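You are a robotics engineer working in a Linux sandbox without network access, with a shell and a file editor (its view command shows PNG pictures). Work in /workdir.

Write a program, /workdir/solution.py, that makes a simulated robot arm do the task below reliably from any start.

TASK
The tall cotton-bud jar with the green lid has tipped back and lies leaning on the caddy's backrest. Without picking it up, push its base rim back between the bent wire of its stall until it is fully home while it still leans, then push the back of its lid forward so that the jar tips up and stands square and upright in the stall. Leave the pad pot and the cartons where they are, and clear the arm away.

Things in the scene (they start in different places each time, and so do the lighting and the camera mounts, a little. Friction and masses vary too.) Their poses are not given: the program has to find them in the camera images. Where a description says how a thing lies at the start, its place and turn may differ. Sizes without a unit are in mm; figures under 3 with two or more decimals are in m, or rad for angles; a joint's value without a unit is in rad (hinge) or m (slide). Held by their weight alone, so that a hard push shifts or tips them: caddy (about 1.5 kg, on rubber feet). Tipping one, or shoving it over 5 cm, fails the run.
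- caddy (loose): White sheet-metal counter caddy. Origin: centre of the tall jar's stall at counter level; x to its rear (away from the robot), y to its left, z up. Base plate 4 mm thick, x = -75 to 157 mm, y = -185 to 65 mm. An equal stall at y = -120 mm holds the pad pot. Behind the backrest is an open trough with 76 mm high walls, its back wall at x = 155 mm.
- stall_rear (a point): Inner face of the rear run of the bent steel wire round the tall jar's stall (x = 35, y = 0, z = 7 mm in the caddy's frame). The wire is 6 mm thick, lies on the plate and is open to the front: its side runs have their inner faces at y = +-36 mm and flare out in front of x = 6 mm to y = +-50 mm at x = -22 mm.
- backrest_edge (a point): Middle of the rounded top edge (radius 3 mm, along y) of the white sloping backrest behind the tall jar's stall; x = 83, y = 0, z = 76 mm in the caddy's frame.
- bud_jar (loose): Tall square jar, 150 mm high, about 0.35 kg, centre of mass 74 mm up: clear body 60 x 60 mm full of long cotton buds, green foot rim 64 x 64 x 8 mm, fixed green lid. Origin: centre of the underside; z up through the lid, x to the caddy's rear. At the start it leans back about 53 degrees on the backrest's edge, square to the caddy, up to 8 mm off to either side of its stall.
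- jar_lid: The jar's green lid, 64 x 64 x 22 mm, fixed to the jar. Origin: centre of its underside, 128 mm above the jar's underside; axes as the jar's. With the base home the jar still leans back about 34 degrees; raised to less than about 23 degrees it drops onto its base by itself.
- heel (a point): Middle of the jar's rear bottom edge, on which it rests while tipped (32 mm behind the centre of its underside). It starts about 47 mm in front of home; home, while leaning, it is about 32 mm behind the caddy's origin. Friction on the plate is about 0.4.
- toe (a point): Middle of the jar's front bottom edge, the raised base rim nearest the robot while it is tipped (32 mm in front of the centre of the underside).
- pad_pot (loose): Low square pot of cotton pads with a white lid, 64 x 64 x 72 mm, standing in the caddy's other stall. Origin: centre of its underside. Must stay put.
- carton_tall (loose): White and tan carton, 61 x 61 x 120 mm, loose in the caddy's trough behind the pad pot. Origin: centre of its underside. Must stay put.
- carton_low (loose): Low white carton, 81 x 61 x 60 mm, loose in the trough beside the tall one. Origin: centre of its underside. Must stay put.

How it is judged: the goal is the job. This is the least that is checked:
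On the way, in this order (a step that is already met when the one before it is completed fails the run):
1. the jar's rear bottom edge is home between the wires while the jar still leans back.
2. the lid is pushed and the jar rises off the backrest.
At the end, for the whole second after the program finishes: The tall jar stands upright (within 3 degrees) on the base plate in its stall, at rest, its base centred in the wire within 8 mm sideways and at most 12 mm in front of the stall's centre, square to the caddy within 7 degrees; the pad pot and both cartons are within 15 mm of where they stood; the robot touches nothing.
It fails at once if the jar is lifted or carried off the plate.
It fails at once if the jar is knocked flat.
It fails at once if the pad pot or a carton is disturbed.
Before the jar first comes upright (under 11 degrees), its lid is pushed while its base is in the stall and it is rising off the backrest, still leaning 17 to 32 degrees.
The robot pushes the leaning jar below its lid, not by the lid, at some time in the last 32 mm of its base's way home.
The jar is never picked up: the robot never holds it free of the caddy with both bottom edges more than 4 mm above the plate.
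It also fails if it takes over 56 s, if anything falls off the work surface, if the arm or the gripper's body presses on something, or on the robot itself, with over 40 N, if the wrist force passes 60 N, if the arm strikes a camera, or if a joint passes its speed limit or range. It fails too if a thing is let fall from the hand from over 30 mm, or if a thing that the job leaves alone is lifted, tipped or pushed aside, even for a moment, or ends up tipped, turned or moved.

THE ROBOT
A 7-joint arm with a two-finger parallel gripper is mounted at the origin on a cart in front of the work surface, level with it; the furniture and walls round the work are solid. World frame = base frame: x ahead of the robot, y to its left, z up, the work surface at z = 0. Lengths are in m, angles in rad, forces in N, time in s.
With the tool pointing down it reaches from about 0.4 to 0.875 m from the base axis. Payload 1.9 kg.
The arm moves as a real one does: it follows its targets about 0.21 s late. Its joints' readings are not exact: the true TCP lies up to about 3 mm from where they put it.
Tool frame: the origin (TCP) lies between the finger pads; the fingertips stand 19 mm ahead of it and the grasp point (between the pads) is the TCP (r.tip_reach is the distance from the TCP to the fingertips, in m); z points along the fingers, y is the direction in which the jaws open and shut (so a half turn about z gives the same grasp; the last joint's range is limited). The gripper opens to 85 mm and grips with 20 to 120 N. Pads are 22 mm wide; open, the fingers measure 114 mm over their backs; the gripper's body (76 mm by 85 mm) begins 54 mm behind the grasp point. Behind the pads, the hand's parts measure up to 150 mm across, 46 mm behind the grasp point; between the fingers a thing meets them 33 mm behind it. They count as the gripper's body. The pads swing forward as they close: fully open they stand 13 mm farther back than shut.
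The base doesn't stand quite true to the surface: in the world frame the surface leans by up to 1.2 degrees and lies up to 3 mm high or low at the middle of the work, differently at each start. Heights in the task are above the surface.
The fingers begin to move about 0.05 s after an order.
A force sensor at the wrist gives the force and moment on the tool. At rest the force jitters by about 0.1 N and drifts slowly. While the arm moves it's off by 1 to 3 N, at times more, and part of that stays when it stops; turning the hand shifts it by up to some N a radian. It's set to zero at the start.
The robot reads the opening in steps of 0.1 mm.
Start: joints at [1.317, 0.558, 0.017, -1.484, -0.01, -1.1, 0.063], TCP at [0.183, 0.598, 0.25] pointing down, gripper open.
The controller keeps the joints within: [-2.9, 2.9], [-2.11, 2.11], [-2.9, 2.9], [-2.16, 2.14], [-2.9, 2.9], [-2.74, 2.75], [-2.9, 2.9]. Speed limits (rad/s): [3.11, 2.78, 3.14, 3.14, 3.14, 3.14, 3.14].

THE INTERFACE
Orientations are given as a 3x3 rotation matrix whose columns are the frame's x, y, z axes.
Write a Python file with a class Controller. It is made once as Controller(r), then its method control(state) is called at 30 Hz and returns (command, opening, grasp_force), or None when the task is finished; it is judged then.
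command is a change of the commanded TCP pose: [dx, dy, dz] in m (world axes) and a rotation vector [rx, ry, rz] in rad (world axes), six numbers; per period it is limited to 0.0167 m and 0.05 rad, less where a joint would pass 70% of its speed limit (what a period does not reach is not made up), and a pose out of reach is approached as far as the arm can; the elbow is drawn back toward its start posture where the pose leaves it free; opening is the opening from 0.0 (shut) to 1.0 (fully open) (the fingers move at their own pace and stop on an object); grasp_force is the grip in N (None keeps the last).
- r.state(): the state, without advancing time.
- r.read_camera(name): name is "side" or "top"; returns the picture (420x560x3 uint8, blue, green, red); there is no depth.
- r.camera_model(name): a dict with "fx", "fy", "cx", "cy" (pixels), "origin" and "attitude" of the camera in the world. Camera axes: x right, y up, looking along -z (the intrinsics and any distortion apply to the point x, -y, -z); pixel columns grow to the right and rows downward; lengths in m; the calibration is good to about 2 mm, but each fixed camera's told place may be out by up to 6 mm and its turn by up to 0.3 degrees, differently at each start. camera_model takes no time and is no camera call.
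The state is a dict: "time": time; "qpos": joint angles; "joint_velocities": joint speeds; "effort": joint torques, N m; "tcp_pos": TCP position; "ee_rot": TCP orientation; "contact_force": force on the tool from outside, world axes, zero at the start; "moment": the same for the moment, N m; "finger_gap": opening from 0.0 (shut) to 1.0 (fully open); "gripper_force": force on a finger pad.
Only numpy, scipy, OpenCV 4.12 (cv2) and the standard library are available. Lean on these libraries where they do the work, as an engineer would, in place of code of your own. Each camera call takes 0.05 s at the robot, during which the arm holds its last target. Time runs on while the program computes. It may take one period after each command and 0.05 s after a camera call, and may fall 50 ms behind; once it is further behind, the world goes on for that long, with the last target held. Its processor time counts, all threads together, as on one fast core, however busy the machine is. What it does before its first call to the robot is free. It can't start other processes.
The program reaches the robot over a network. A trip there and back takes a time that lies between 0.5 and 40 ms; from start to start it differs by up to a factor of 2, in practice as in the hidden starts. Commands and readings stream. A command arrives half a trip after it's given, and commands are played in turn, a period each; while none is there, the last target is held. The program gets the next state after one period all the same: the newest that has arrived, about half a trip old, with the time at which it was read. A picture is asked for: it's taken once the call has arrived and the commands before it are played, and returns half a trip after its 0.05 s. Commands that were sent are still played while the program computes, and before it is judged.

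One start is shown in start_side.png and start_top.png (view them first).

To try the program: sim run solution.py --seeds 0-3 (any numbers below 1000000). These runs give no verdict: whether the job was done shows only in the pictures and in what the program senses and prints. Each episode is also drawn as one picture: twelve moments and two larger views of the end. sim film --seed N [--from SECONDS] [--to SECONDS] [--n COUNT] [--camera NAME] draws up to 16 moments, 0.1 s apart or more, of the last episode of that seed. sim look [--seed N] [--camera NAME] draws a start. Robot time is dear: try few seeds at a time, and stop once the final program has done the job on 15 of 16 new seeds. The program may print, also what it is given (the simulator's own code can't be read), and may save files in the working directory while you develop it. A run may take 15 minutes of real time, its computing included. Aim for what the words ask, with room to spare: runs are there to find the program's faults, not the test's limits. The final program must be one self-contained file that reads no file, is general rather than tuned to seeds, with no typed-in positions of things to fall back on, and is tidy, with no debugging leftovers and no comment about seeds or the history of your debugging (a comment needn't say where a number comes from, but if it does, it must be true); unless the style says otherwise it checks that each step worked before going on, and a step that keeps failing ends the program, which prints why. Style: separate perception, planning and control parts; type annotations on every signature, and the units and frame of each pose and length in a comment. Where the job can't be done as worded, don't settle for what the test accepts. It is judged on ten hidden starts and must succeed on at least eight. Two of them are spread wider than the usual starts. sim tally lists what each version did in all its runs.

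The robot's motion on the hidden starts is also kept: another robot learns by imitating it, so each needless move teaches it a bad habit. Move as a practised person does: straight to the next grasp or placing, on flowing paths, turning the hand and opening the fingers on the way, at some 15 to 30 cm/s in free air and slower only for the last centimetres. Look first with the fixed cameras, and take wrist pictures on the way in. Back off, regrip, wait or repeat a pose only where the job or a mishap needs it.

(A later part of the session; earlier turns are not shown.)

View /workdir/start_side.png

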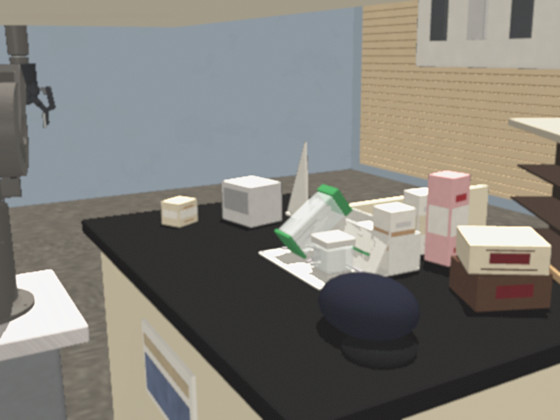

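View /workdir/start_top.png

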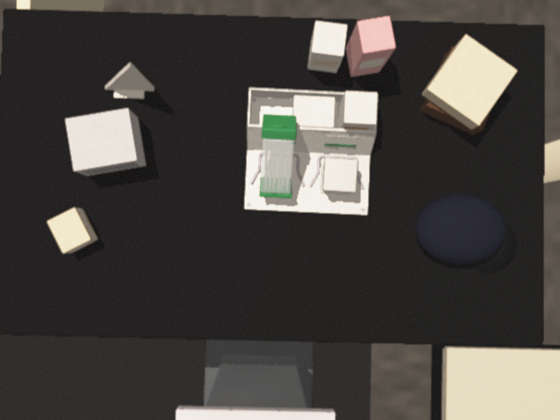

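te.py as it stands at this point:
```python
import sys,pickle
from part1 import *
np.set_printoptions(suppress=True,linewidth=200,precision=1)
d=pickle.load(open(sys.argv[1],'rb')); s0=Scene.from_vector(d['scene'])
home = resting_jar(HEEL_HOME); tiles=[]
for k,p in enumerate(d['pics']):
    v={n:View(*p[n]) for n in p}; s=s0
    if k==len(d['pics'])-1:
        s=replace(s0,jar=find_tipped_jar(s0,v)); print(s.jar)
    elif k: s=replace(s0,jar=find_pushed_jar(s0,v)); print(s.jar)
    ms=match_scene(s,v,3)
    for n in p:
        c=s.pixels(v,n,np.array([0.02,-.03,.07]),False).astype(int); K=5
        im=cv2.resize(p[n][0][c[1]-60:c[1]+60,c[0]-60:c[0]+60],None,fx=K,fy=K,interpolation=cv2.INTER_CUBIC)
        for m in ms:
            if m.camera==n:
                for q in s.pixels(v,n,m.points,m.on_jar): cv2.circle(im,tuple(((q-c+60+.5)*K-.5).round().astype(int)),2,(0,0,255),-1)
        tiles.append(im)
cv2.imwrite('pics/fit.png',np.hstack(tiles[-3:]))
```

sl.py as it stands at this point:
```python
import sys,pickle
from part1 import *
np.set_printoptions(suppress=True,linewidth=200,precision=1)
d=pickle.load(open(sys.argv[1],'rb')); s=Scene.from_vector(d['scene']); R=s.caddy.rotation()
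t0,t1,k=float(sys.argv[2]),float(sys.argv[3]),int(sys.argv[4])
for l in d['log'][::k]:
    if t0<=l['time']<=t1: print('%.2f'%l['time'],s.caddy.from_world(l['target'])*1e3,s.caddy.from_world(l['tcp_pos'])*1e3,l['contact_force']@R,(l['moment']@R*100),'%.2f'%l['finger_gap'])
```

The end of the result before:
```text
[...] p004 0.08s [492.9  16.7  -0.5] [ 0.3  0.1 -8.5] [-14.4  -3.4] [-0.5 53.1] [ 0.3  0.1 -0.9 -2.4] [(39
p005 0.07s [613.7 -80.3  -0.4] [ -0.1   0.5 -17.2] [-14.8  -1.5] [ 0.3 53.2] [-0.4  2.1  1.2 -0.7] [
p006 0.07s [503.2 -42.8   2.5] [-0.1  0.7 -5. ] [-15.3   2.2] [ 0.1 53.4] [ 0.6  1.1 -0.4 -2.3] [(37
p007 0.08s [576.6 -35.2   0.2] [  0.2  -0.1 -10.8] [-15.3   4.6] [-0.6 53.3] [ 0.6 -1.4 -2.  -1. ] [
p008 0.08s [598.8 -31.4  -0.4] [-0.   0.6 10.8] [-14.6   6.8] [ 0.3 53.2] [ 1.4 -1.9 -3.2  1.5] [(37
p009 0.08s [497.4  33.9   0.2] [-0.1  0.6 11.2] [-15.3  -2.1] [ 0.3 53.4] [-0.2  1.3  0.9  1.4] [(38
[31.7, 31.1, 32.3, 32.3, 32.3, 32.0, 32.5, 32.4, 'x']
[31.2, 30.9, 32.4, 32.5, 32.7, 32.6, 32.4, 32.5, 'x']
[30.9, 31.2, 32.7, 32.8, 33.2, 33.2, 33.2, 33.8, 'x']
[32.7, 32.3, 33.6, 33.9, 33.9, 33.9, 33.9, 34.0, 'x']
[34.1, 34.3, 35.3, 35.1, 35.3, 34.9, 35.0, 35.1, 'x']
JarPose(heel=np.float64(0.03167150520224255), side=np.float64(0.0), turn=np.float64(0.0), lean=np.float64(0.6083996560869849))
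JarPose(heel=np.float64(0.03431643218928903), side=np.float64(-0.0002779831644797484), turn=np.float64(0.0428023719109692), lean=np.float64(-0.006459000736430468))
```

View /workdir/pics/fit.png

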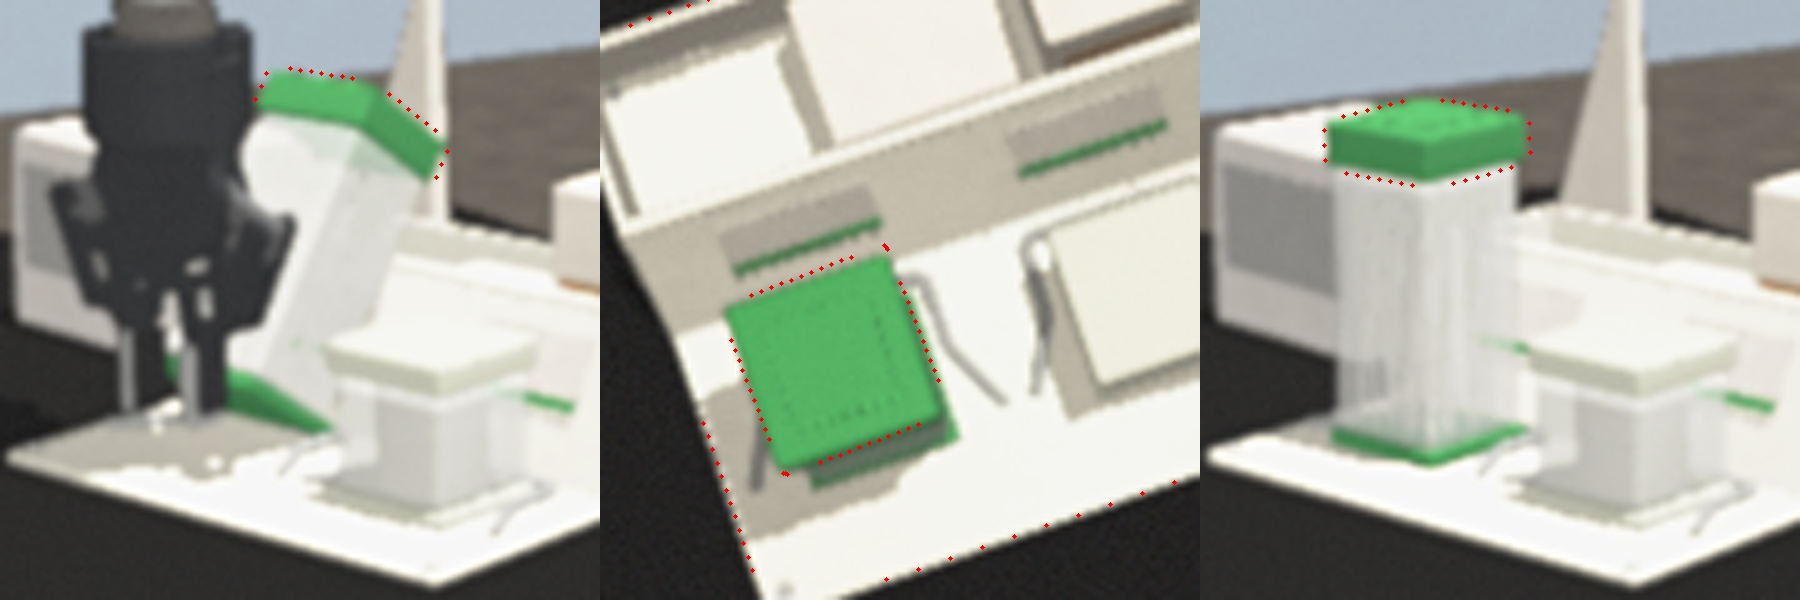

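```bash
cd /workdir; sim run solution.py --seeds 100-103; sim run solution.py --seeds 104-107
```

```text
seed 100: ran (12.21 s, 0.07 s of it while the program computed)
  peaks (forces smoothed over 0.04 s; joint_speed as a share of its limit): {'wrist_N': 13.49, 'joint_speed': 0.24}
  printed:
    The jar stands in its stall: x +1.2 mm, y +0.4 mm off centre, turned -0.5 degrees.
seed 101: ran (12.59 s, 0.1 s of it while the program computed)
  peaks (forces smoothed over 0.04 s; joint_speed as a share of its limit): {'wrist_N': 9.58, 'joint_speed': 0.22}
  printed:
    The jar stands in its stall: x -0.8 mm, y +2.0 mm off centre, turned +0.4 degrees.
seed 102: ran (12.15 s, 0.08 s of it while the program computed)
  peaks (forces smoothed over 0.04 s; joint_speed as a share of its limit): {'wrist_N': 14.98, 'joint_speed': 0.25}
  printed:
    The jar stands in its stall: x +0.1 mm, y -0.1 mm off centre, turned -0.9 degrees.
seed 103: ran (12.54 s, 0.07 s of it while the program computed)
  peaks (forces smoothed over 0.04 s; joint_speed as a share of its limit): {'wrist_N': 11.22, 'joint_speed': 0.27}
  printed:
    The jar stands in its stall: x -0.2 mm, y +1.3 mm off centre, turned -1.0 degrees.
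seed 100 drawn, picture: /workdir/pics/film_27_100.png
seed 101 drawn, picture: /workdir/pics/film_27_101.png
seed 102 drawn, picture: /workdir/pics/film_27_102.png
seed 103 drawn, picture: /workdir/pics/film_27_103.png
4 run
seed 104: ran (12.87 s, 0.07 s of it while the program computed)
  peaks (forces smoothed over 0.04 s; joint_speed as a share of its limit): {'wrist_N': 14.53, 'joint_speed': 0.29}
  printed:
    The jar stands in its stall: x +1.8 mm, y +0.8 mm off centre, turned -0.4 degrees.
seed 105: ran (11.42 s, 0.07 s of it while the program computed)
  peaks (forces smoothed over 0.04 s; joint_speed as a share of its limit): {'wrist_N': 11.37, 'joint_speed': 0.3}
  printed:
    The jar stands in its stall: x +0.7 mm, y +0.4 mm off centre, turned +0.2 degrees.
seed 106: ran (12.54 s, 0.08 s of it while the program computed)
  peaks (forces smoothed over 0.04 s; joint_speed as a share of its limit): {'wrist_N': 13.42, 'joint_speed': 0.24}
  printed:
    The jar stands in its stall: x -1.5 mm, y -5.3 mm off centre, turned -0.3 degrees.
seed 107: ran (12.94 s, 0.07 s of it while the program computed)
  peaks (forces smoothed over 0.04 s; joint_speed as a share of its limit): {'wrist_N': 14.0, 'joint_speed': 0.25}
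  printed:
    The jar stands in its stall: x +1.3 mm, y -1.7 mm off centre, turned -0.2 degrees.
seed 104 drawn, picture: /workdir/pics/film_31_104.png
seed 105 drawn, picture: /workdir/pics/film_31_105.png
seed 106 drawn, picture: /workdir/pics/film_31_106.png
seed 107 drawn, picture: /workdir/pics/film_31_107.png
4 run
```

View /workdir/pics/film_31_106.png

```bash
cd /workdir; sim run dev.py --seeds 106 | tee out.txt; f=$(grep -m1 -o 'logs/.*' out.txt); python3 te.py $f; python3 sl.py $f 3.4 10 3
```

View /workdir/pics/fit.png

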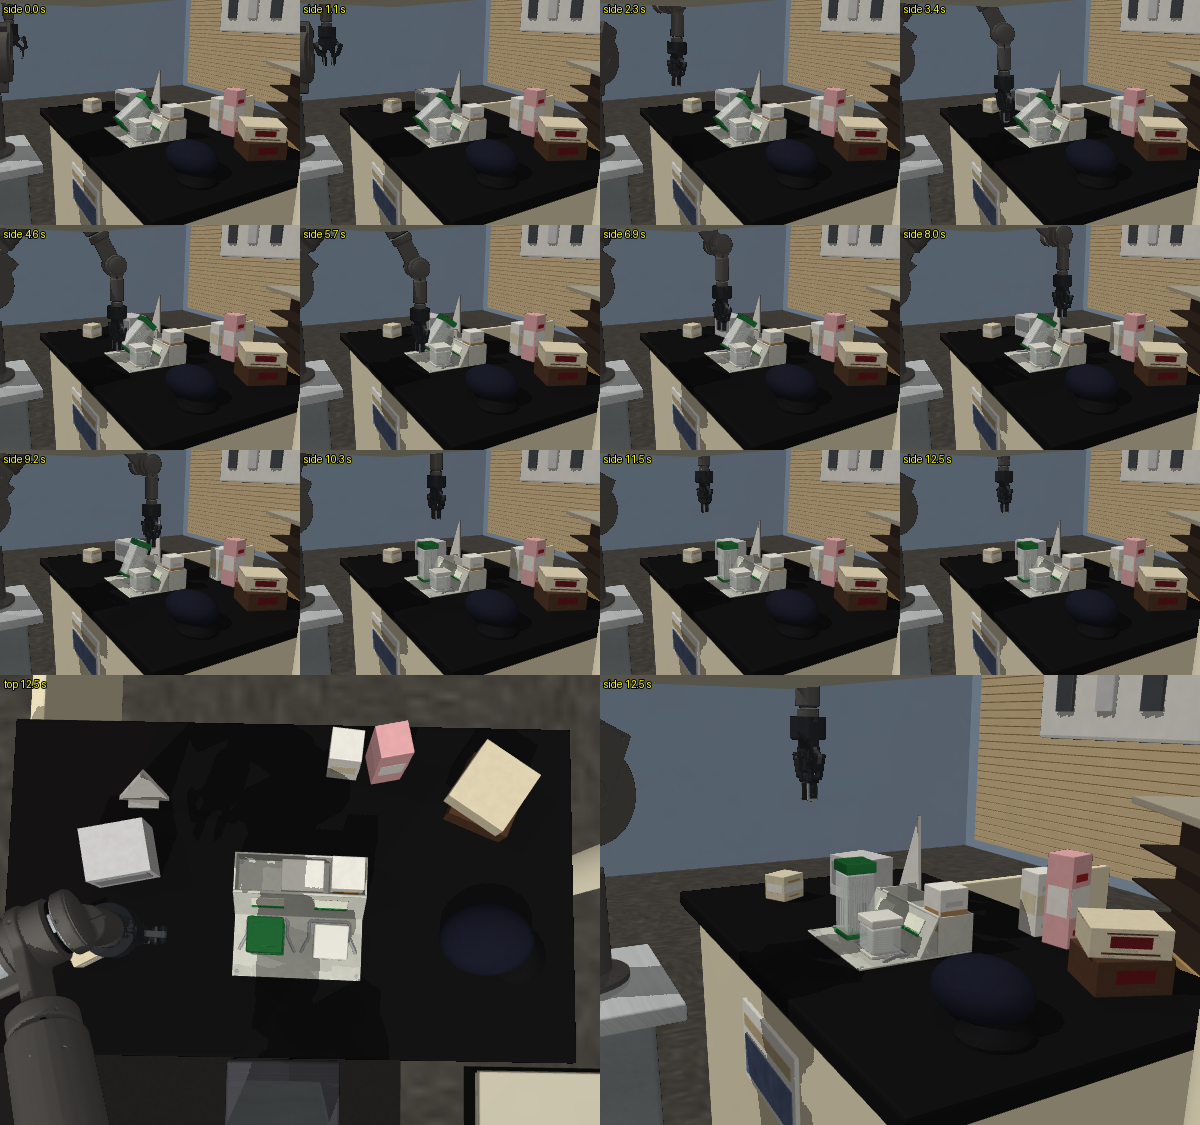

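```text
seed 106: ran (12.54 s, 0.08 s of it while the program computed)
  peaks (forces smoothed over 0.04 s; joint_speed as a share of its limit): {'wrist_N': 13.42, 'joint_speed': 0.24}
  printed:
    0.00 scene caddy(515 21 -1.9 yaw -1.4) jar(-15.2 -7.2 -0.3 53.3)
    5.92 home jar(30.8 0.0 0.0 35.3)
    5.92 touch [ 5.9  0.3 -4.9]
    11.12 end jar(30.3 -5.5 -0.3 0.1)
    11.12 lid centre [ -1.5  -5.3 143.1]
    The jar stands in its stall: x -1.5 mm, y -5.3 mm off centre, turned -0.3 degrees.
    logs/r_1973.pkl
seed 106 drawn, picture: /workdir/pics/film_32_106.png
1 run
JarPose(heel=np.float64(0.030834122535165442), side=np.float64(0.0), turn=np.float64(0.0), lean=np.float64(0.616787696973766))
JarPose(heel=np.float64(0.03025579893445481), side=np.float64(-0.005500038807679139), turn=np.float64(-0.005653736776950203), lean=np.float64(0.0019720069943592374))
3.49 [-69.9  -7.2  62.2] [-87.5  -8.1  69.7] [ 1.6 -1.   0.1] [-1.7 -1.8  2.4] 0.33
3.59 [-65.2  -7.   60.5] [-79.4  -7.6  66.5] [ 1.4 -0.6  0.1] [-2.1 -2.   3. ] 0.33
3.69 [-60.7  -6.1  58.8] [-72.6  -7.3  64.1] [ 1.2 -0.9 -0.3] [-1.6 -1.3  1.9] 0.33
3.79 [-56.2  -4.8  56.9] [-66.6  -6.9  62.4] [ 1.2 -0.9 -0. ] [-2.1 -2.6  2.6] 0.33
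3.89 [-51.9  -3.5  54.9] [-62.1  -5.9  60.5] [ 1.8 -1.1  0.1] [-2.2 -2.4  3.1] 0.33
3.99 [-48.   -2.3  52.8] [-58.   -4.6  58.6] [-1.1 -1.5  1.3] [-8.7 42.9  2.9] 0.33
4.09 [-44.8  -1.3  51. ] [-54.2  -3.2  56.5] [-1.4 -1.3  1.2] [-7.2 42.9  1.5] 0.33
4.19 [-42.3  -0.7  49.4] [-50.   -1.8  54.4] [-1.5 -1.8  1.7] [-9.1 42.6  1.7] 0.33
4.29 [-40.4  -0.3  48.2] [-46.5  -1.1  52.5] [-1.7 -1.6  1.9] [-6.4 44.   2.3] 0.33
4.39 [-38.8  -0.2  47.1] [-43.6  -0.5  50.9] [-1.3 -1.4  1.8] [-6.6 42.8  3.1] 0.33
4.49 [-37.5  -0.1  46.1] [-41.4  -0.1  49.6] [-1.2 -1.2  1.4] [-5.6 44.2  2.9] 0.33
4.59 [-36.4  -0.   45.2] [-39.6   0.1  48.5] [-1.4 -1.2  1.4] [-3.3 43.9  1.8] 0.33
4.69 [-35.3  -0.   44.4] [-38.1   0.2  47.5] [-1.3 -1.5  1.7] [-3.9 42.9  2.8] 0.33
4.79 [-34.3  -0.   43.6] [-37.    0.3  46.6] [-1.6 -1.   1.8] [-3.1 42.5  1.2] 0.33
4.89 [-33.2  -0.   42.8] [-36.    0.4  45.7] [-1.4 -0.8  1.9] [-3.4 42.4  1.6] 0.33
4.99 [-32.2  -0.   42.1] [-35.1   0.4  44.9] [-1.1 -1.   1.9] [-3.5 41.   2.3] 0.33
5.09 [-31.1  -0.   41.3] [-34.2   0.5  44.1] [-0.6 -1.1  1.5] [-2.4 40.8  1.7] 0.33
5.19 [-30.   -0.   40.6] [-33.3   0.4  43.4] [-1.1 -0.6  1.9] [-1.9 40.1  1.3] 0.33
5.29 [-28.9  -0.   39.9] [-32.    0.4  42.6] [-1.5 -0.8  1. ] [-1.8 40.9  2. ] 0.33
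5.39 [-27.8  -0.   39.2] [-30.7   0.4  41.8] [-1.3 -0.8  0.7] [-2.1 41.6  2. ] 0.33
5.49 [-26.7  -0.   38.6] [-29.6   0.4  41.1] [-1.6 -1.1 -0.1] [-1.9 42.3  2.4] 0.33
5.59 [-25.6   0.   37.9] [-28.3   0.4  40.4] [-1.5 -0.9 -0.4] [-1.5 45.1  2.4] 0.33
5.69 [-24.5  -0.   37.2] [-27.2   0.3  39.7] [-1.4 -0.6 -0.8] [-1.1 47.7  1.6] 0.33
5.79 [-23.4  -0.   36.5] [-26.1   0.3  39. ] [-1.6 -0.7 -1. ] [-1.5 50.9  1.4] 0.33
5.89 [-37.7   0.3  38.5] [-25.6   0.2  38.3] [-7.8 -0.5  6. ] [  8.4 148.5   4. ] 0.33
6.05 [-37.7   0.3  38.5] [-25.7   0.3  37.5] [-5.7 -1.   4.3] [  0.3 116.8   2.8] 0.33
6.15 [-38.3   0.3  41.9] [-27.4  -0.2  37.5] [ 2.2 -1.2  0.1] [-1.7 -4.2  3.2] 0.33
6.25 [-38.5   0.2  52.4] [-32.   -0.6  38.5] [ 1.5 -0.9 -0.1] [-1.5 -0.2  2.7] 0.33
6.35 [-35.9   0.1  68.4] [-33.9  -0.5  41.5] [ 1.8 -1.5 -0.7] [-4.  -3.6  2.4] 0.33
6.45 [-31.1   0.1  85.4] [-36.2   2.   49.2] [ 1.8 -0.7 -0.7] [ 1.9 -3.7  3.7] 0.33
6.55 [-24.8   0.  103.1] [-40.    1.1  61.9] [ 0.  -1.1 -0.6] [-3.1  5.6  3. ] 0.33
6.65 [-17.    0.  121.7] [-37.6   0.7  77.6] [ 0.8 -1.2  0.7] [-2.5  0.   2.5] 0.33
6.75 [ -7.9   0.  141.5] [-31.5   1.1  94.6] [ 1.8 -0.6 -0.1] [-1.  -1.8  2.7] 0.33
6.85 [  3.7  -0.  162.1] [-24.4   1.2 112.5] [ 1.4 -1.1  0.3] [-2.9 -1.3  3.5] 0.33
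6.95 [ 19.4  -0.  181.9] [-15.8   1.3 131.5] [ 1.5 -1.1  0. ] [-4.6 -1.3  3.2] 0.33
7.05 [ 39.9  -0.  198.3] [ -4.8   2.9 151.6] [ 1.1 -1.  -0.7] [-0.8  0.2  3.1] 0.33
7.15 [ 62.9  -0.  208.1] [  9.7   2.7 171.9] [ 0.9 -1.   0.1] [1.1 0.5 2.6] 0.33
7.25 [ 89.1  -0.  211.4] [ 28.3   1.1 190.2] [ 0.2 -1.1  0.3] [-2.9  0.3  2.9] 0.33
7.35 [117.3  -0.  208.7] [ 50.6   1.6 205.4] [ 1.1 -0.8  1. ] [-1.5  0.3  2.4] 0.33
7.45 [138.7  -0.  201.7] [ 75.7   1.8 212.9] [ 1.7 -0.7  1.6] [-1.1 -0.3  2.7] 0.33
7.55 [151.6  -0.  191.3] [101.7   1.8 212.9] [ 2.2 -0.8  0.7] [-1.7 -3.6  3.2] 0.33
7.65 [157.8  -0.  177.8] [123.9   1.7 207.2] [ 2.2 -0.7  0.7] [-1.4 -5.5  1.7] 0.33
7.75 [158.1  -0.  160.1] [139.8   1.4 198. ] [ 2.4 -0.5  0.2] [-1.7 -6.4  2.5] 0.33
7.85 [156.6   0.  144.6] [148.2   1.4 185.6] [ 0.9 -0.9  0.9] [-1.5 -1.3  3.1] 0.33
7.95 [153.9   0.  133. ] [154.6   1.4 170. ] [ 0.7 -0.7 -0.4] [-1.3 -2.6  2.5] 0.33
8.05 [149.7   0.  127.9] [160.    1.5 156.4] [ 2.6 -0.3  0.7] [-0.4 -7.1  2.2] 0.33
8.15 [143.7   0.  128.3] [156.9   0.9 142.4] [ 1.6 -0.  -0.1] [-2.1 -1.9  3. ] 0.33
8.25 [138.4   0.  129.3] [151.8   0.5 133.7] [ 1.3 -0.3  0.6] [-1.5 -2.3  2.6] 0.33
8.35 [133.8  -0.  131.3] [145.6   0.2 127.9] [ 1.5 -0.7 -1.1] [-1.  -2.1  2.9] 0.33
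8.45 [129.5  -0.  133.8] [140.    0.2 127.4] [ 1.3 -1.  -0.1] [-1.7 -1.2  3.9] 0.33
8.55 [125.2   0.  136.4] [135.8   0.3 130.6] [ 1.4 -1.  -0.2] [-2.2 -1.3  2.5] 0.33
8.65 [120.9   0.  138.9] [131.8   0.3 134. ] [ 1.8 -1.  -0.1] [-0.6 -5.7  2. ] 0.33
8.75 [116.5  -0.  141.2] [127.5   0.3 136.8] [ 2.3 -1.2  0.5] [-3.6 -8.8  4.5] 0.33
8.85 [111.9  -0.  143.3] [123.    0.3 139.1] [ 1.7 -1.1  0.5] [-1.9 -6.5  2.9] 0.33
8.95 [107.4  -0.  145.3] [118.5   0.2 141.2] [ 1.6 -0.6  0. ] [-1.3 -5.7  3.2] 0.33
9.05 [102.7  -0.  147.2] [114.   -0.  143.4] [ 1.5 -1.   0.6] [-1.3 -3.1  3.2] 0.33
9.15 [ 98.   -0.  148.9] [109.4  -0.3 145.4] [ 1.5 -0.8  0.5] [-0.8 -1.7  2.7] 0.33
9.25 [ 93.7  -0.  151.4] [104.8  -0.6 147.3] [ 1.5 -0.9  0.2] [-1.2 -2.6  3.3] 0.33
9.35 [ 90.8  -0.  157.2] [100.1  -1.  149.2] [ 1.7 -0.9  0.1] [-1.5 -2.1  3.4] 0.33
9.45 [ 89.2   0.2 166.6] [ 95.8  -1.4 151.8] [ 1.7 -1.  -0.1] [-1.8 -0.3  3.8] 0.33
9.55 [ 88.    3.3 179.6] [ 93.9  -1.4 156.6] [ 1.8 -0.9 -0.1] [-1.1 -4.7  2.7] 0.33
9.65 [ 86.6   8.8 195.3] [ 91.2  -1.3 164.7] [ 1.6 -1.3 -0.6] [-3.8 -3.6  3.6] 0.33
9.75 [ 85.2  16.  213.5] [ 86.8   0.6 174.8] [ 2.  -0.4 -0.6] [-2.8 -4.   3.5] 0.33
9.85 [ 83.7  23.  228.8] [ 82.6   5.5 187.9] [ 1.6 -1.  -1. ] [-3.1  1.1  3.1] 0.33
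9.95 [ 78.8  35.1 241.1] [ 82.4  12.4 205. ] [ 2.1 -1.7  0.1] [-2.3 -3.7  3.5] 0.33
```

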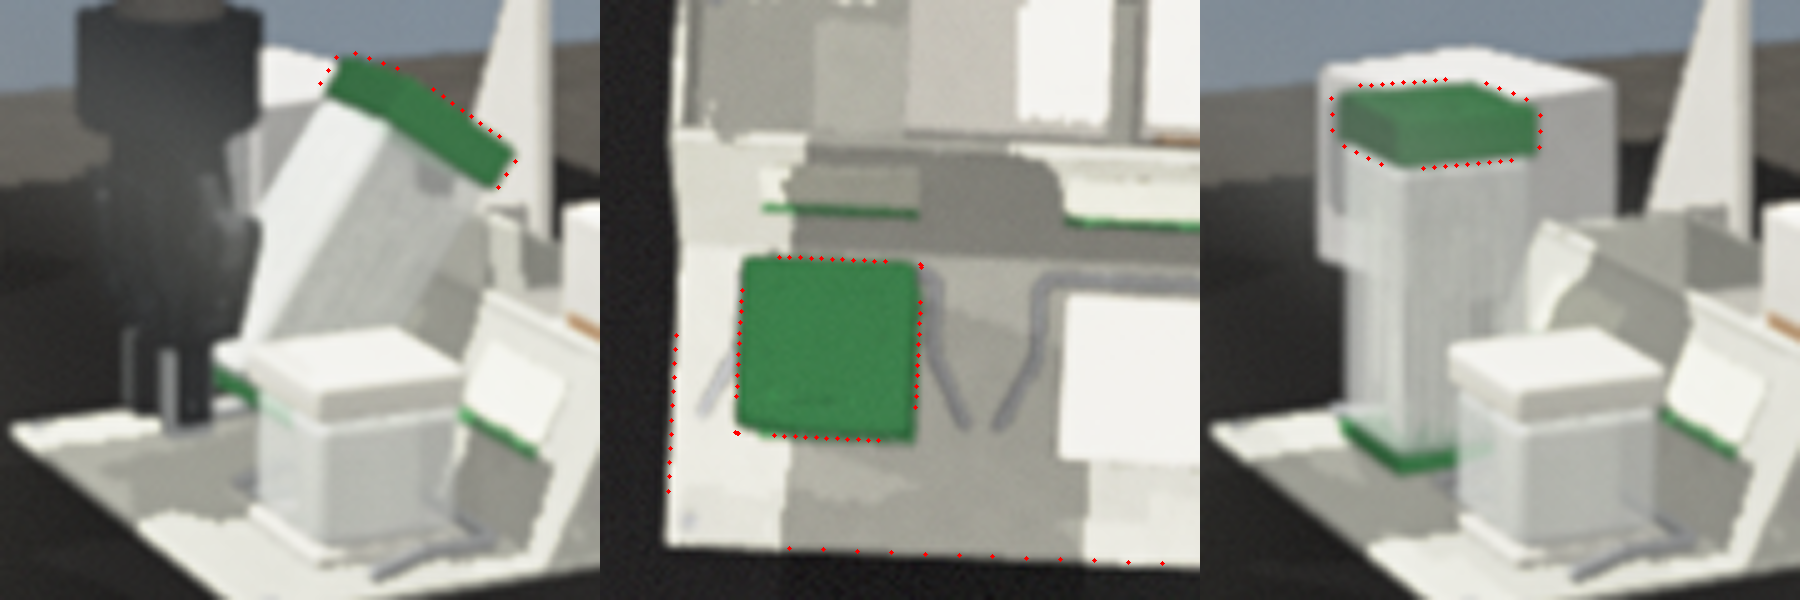

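```bash
cd /workdir; sim run solution.py --seeds 108-111; sim run solution.py --seeds 112-115; sim tally
```

```text
seed 108: ran (11.52 s, 0.08 s of it while the program computed)
  peaks (forces smoothed over 0.04 s; joint_speed as a share of its limit): {'wrist_N': 10.31, 'joint_speed': 0.21}
  printed:
    The jar stands in its stall: x -1.0 mm, y +1.8 mm off centre, turned +0.5 degrees.
seed 109: ran (12.11 s, 0.08 s of it while the program computed)
  peaks (forces smoothed over 0.04 s; joint_speed as a share of its limit): {'wrist_N': 13.97, 'joint_speed': 0.26}
  printed:
    The jar stands in its stall: x +0.4 mm, y +2.3 mm off centre, turned -1.8 degrees.
seed 110: ran (12.67 s, 0.08 s of it while the program computed)
  peaks (forces smoothed over 0.04 s; joint_speed as a share of its limit): {'wrist_N': 13.98, 'joint_speed': 0.26}
  printed:
    The jar stands in its stall: x +0.3 mm, y +4.6 mm off centre, turned -0.9 degrees.
seed 111: ran (12.64 s, 0.08 s of it while the program computed)
  peaks (forces smoothed over 0.04 s; joint_speed as a share of its limit): {'wrist_N': 14.4, 'joint_speed': 0.28}
  printed:
    The jar stands in its stall: x +0.4 mm, y -0.7 mm off centre, turned -0.8 degrees.
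seed 108 drawn, picture: /workdir/pics/film_36_108.png
seed 109 drawn, picture: /workdir/pics/film_36_109.png
seed 110 drawn, picture: /workdir/pics/film_36_110.png
seed 111 drawn, picture: /workdir/pics/film_36_111.png
4 run
seed 112: ran (11.77 s, 0.08 s of it while the program computed)
  peaks (forces smoothed over 0.04 s; joint_speed as a share of its limit): {'wrist_N': 12.06, 'joint_speed': 0.21}
  printed:
    The jar stands in its stall: x -0.9 mm, y +1.0 mm off centre, turned -0.3 degrees.
seed 113: ran (11.97 s, 0.08 s of it while the program computed)
  peaks (forces smoothed over 0.04 s; joint_speed as a share of its limit): {'wrist_N': 9.67, 'joint_speed': 0.29}
  printed:
    The jar stands in its stall: x +0.8 mm, y -0.2 mm off centre, turned -0.7 degrees.
seed 114: ran (13.1 s, 0.07 s of it while the program computed)
  peaks (forces smoothed over 0.04 s; joint_speed as a share of its limit): {'wrist_N': 15.87, 'joint_speed': 0.23}
  printed:
    The jar stands in its stall: x -0.5 mm, y +2.3 mm off centre, turned +0.0 degrees.
seed 115: ran (12.62 s, 0.07 s of it while the program computed)
  peaks (forces smoothed over 0.04 s; joint_speed as a share of its limit): {'wrist_N': 12.98, 'joint_speed': 0.25}
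  printed:
    The jar stands in its stall: x +0.8 mm, y -0.7 mm off centre, turned -0.9 degrees.
seed 112 drawn, picture: /workdir/pics/film_40_112.png
seed 113 drawn, picture: /workdir/pics/film_40_113.png
seed 114 drawn, picture: /workdir/pics/film_40_114.png
seed 115 drawn, picture: /workdir/pics/film_40_115.png
4 run
version 1, probe.py: 10 runs, on seeds 0-9; peak wrist force 0 N, highest fall 0 mm, largest shift of a thing to be left alone 0 mm
version 2, dev.py: 1 runs, on seeds 0; peak wrist force 23 N, highest fall 0 mm, largest shift of a thing to be left alone 1 mm
version 3, dev.py: 4 runs, on seeds 1-4; peak wrist force 21 N, highest fall 1 mm, largest shift of a thing to be left alone 0 mm
version 4, dev.py: 4 runs, on seeds 4-7; peak wrist force 21 N, highest fall 1 mm, largest shift of a thing to be left alone 0 mm
version 5, fa.py: 1 runs, on seeds 5; peak wrist force 1 N, highest fall 0 mm, largest shift of a thing to be left alone 0 mm
version 6, fb.py: 1 runs, on seeds 8; peak wrist force 14 N, highest fall 0 mm, largest shift of a thing to be left alone 0 mm
version 7, fc.py: 1 runs, on seeds 1; peak wrist force 13 N, highest fall 1 mm, largest shift of a thing to be left alone 0 mm
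version 8, fd.py: 1 runs, on seeds 7; peak wrist force 13 N, highest fall 0 mm, largest shift of a thing to be left alone 0 mm
version 9, solution.py as it stands: 16 runs, on seeds 100-115; peak wrist force 16 N, highest fall 1 mm, largest shift of a thing to be left alone 0 mm
version 10, dev.py: 1 runs, on seeds 106; peak wrist force 13 N, highest fall 0 mm, largest shift of a thing to be left alone 0 mm
```

```bash
cd /workdir; python3 - <<'E'
import cv2,glob,numpy as np,re
fs=sorted([f for f in glob.glob('pics/film_*_1??.png') if 'film_32_' not in f],key=lambda f:f[-7:])
t=[]
for f in fs:
    im=cv2.imread(f); a=np.hstack([im[775:1025,170:430],im[800:1050,780:1020]]); cv2.putText(a,f[-7:-4],(4,18),0,.6,(0,255,255),2); t.append(a)
cv2.imwrite('pics/ends.png',np.vstack([np.hstack(t[i:i+4]) for i in range(0,16,4)]))
E
mkdir -p dev; mv part?.py tail.py dev.py f?.py t*.py sl.py view*.py probe.py o*.txt data logs dev/; rm -rf __pycache__; ls
```

View /workdir/pics/ends.png

```text
dev
pics
solution.py
start_side.png
start_top.png
mv: cannot stat 'tail.py': No such file or directory
```

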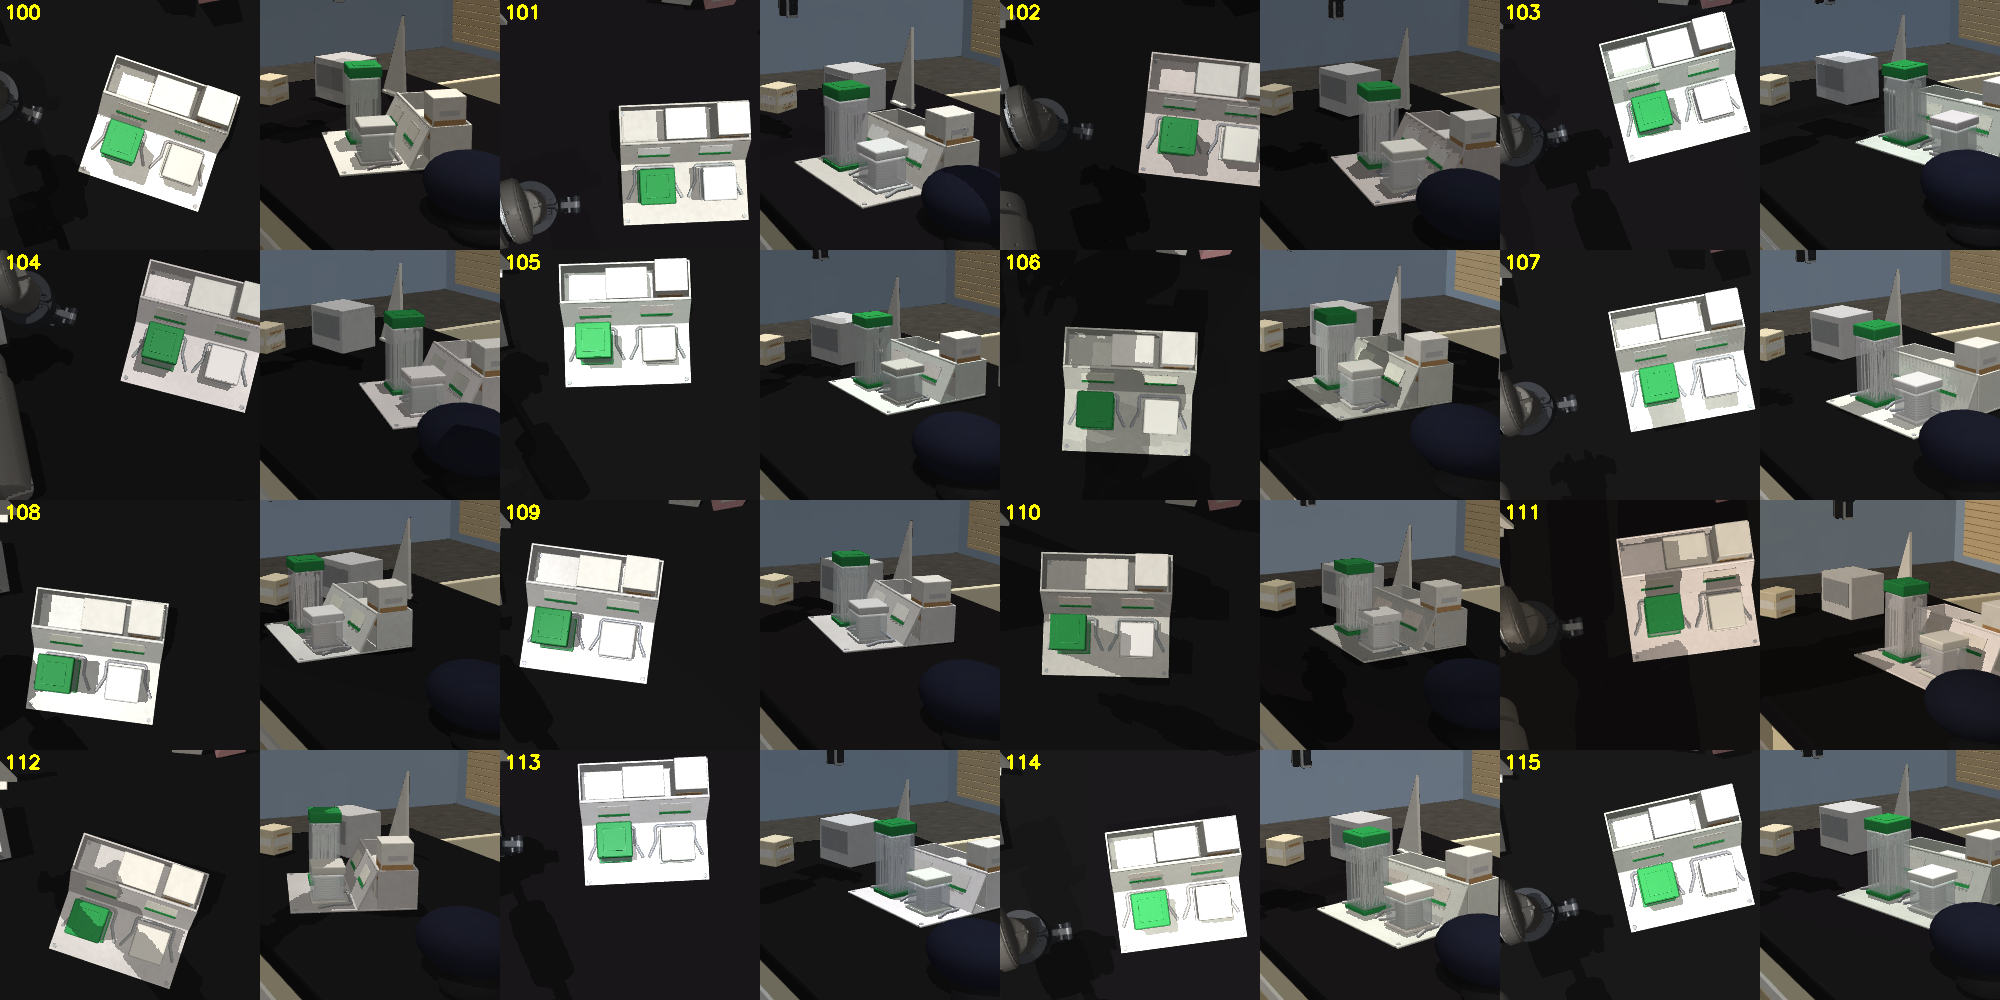

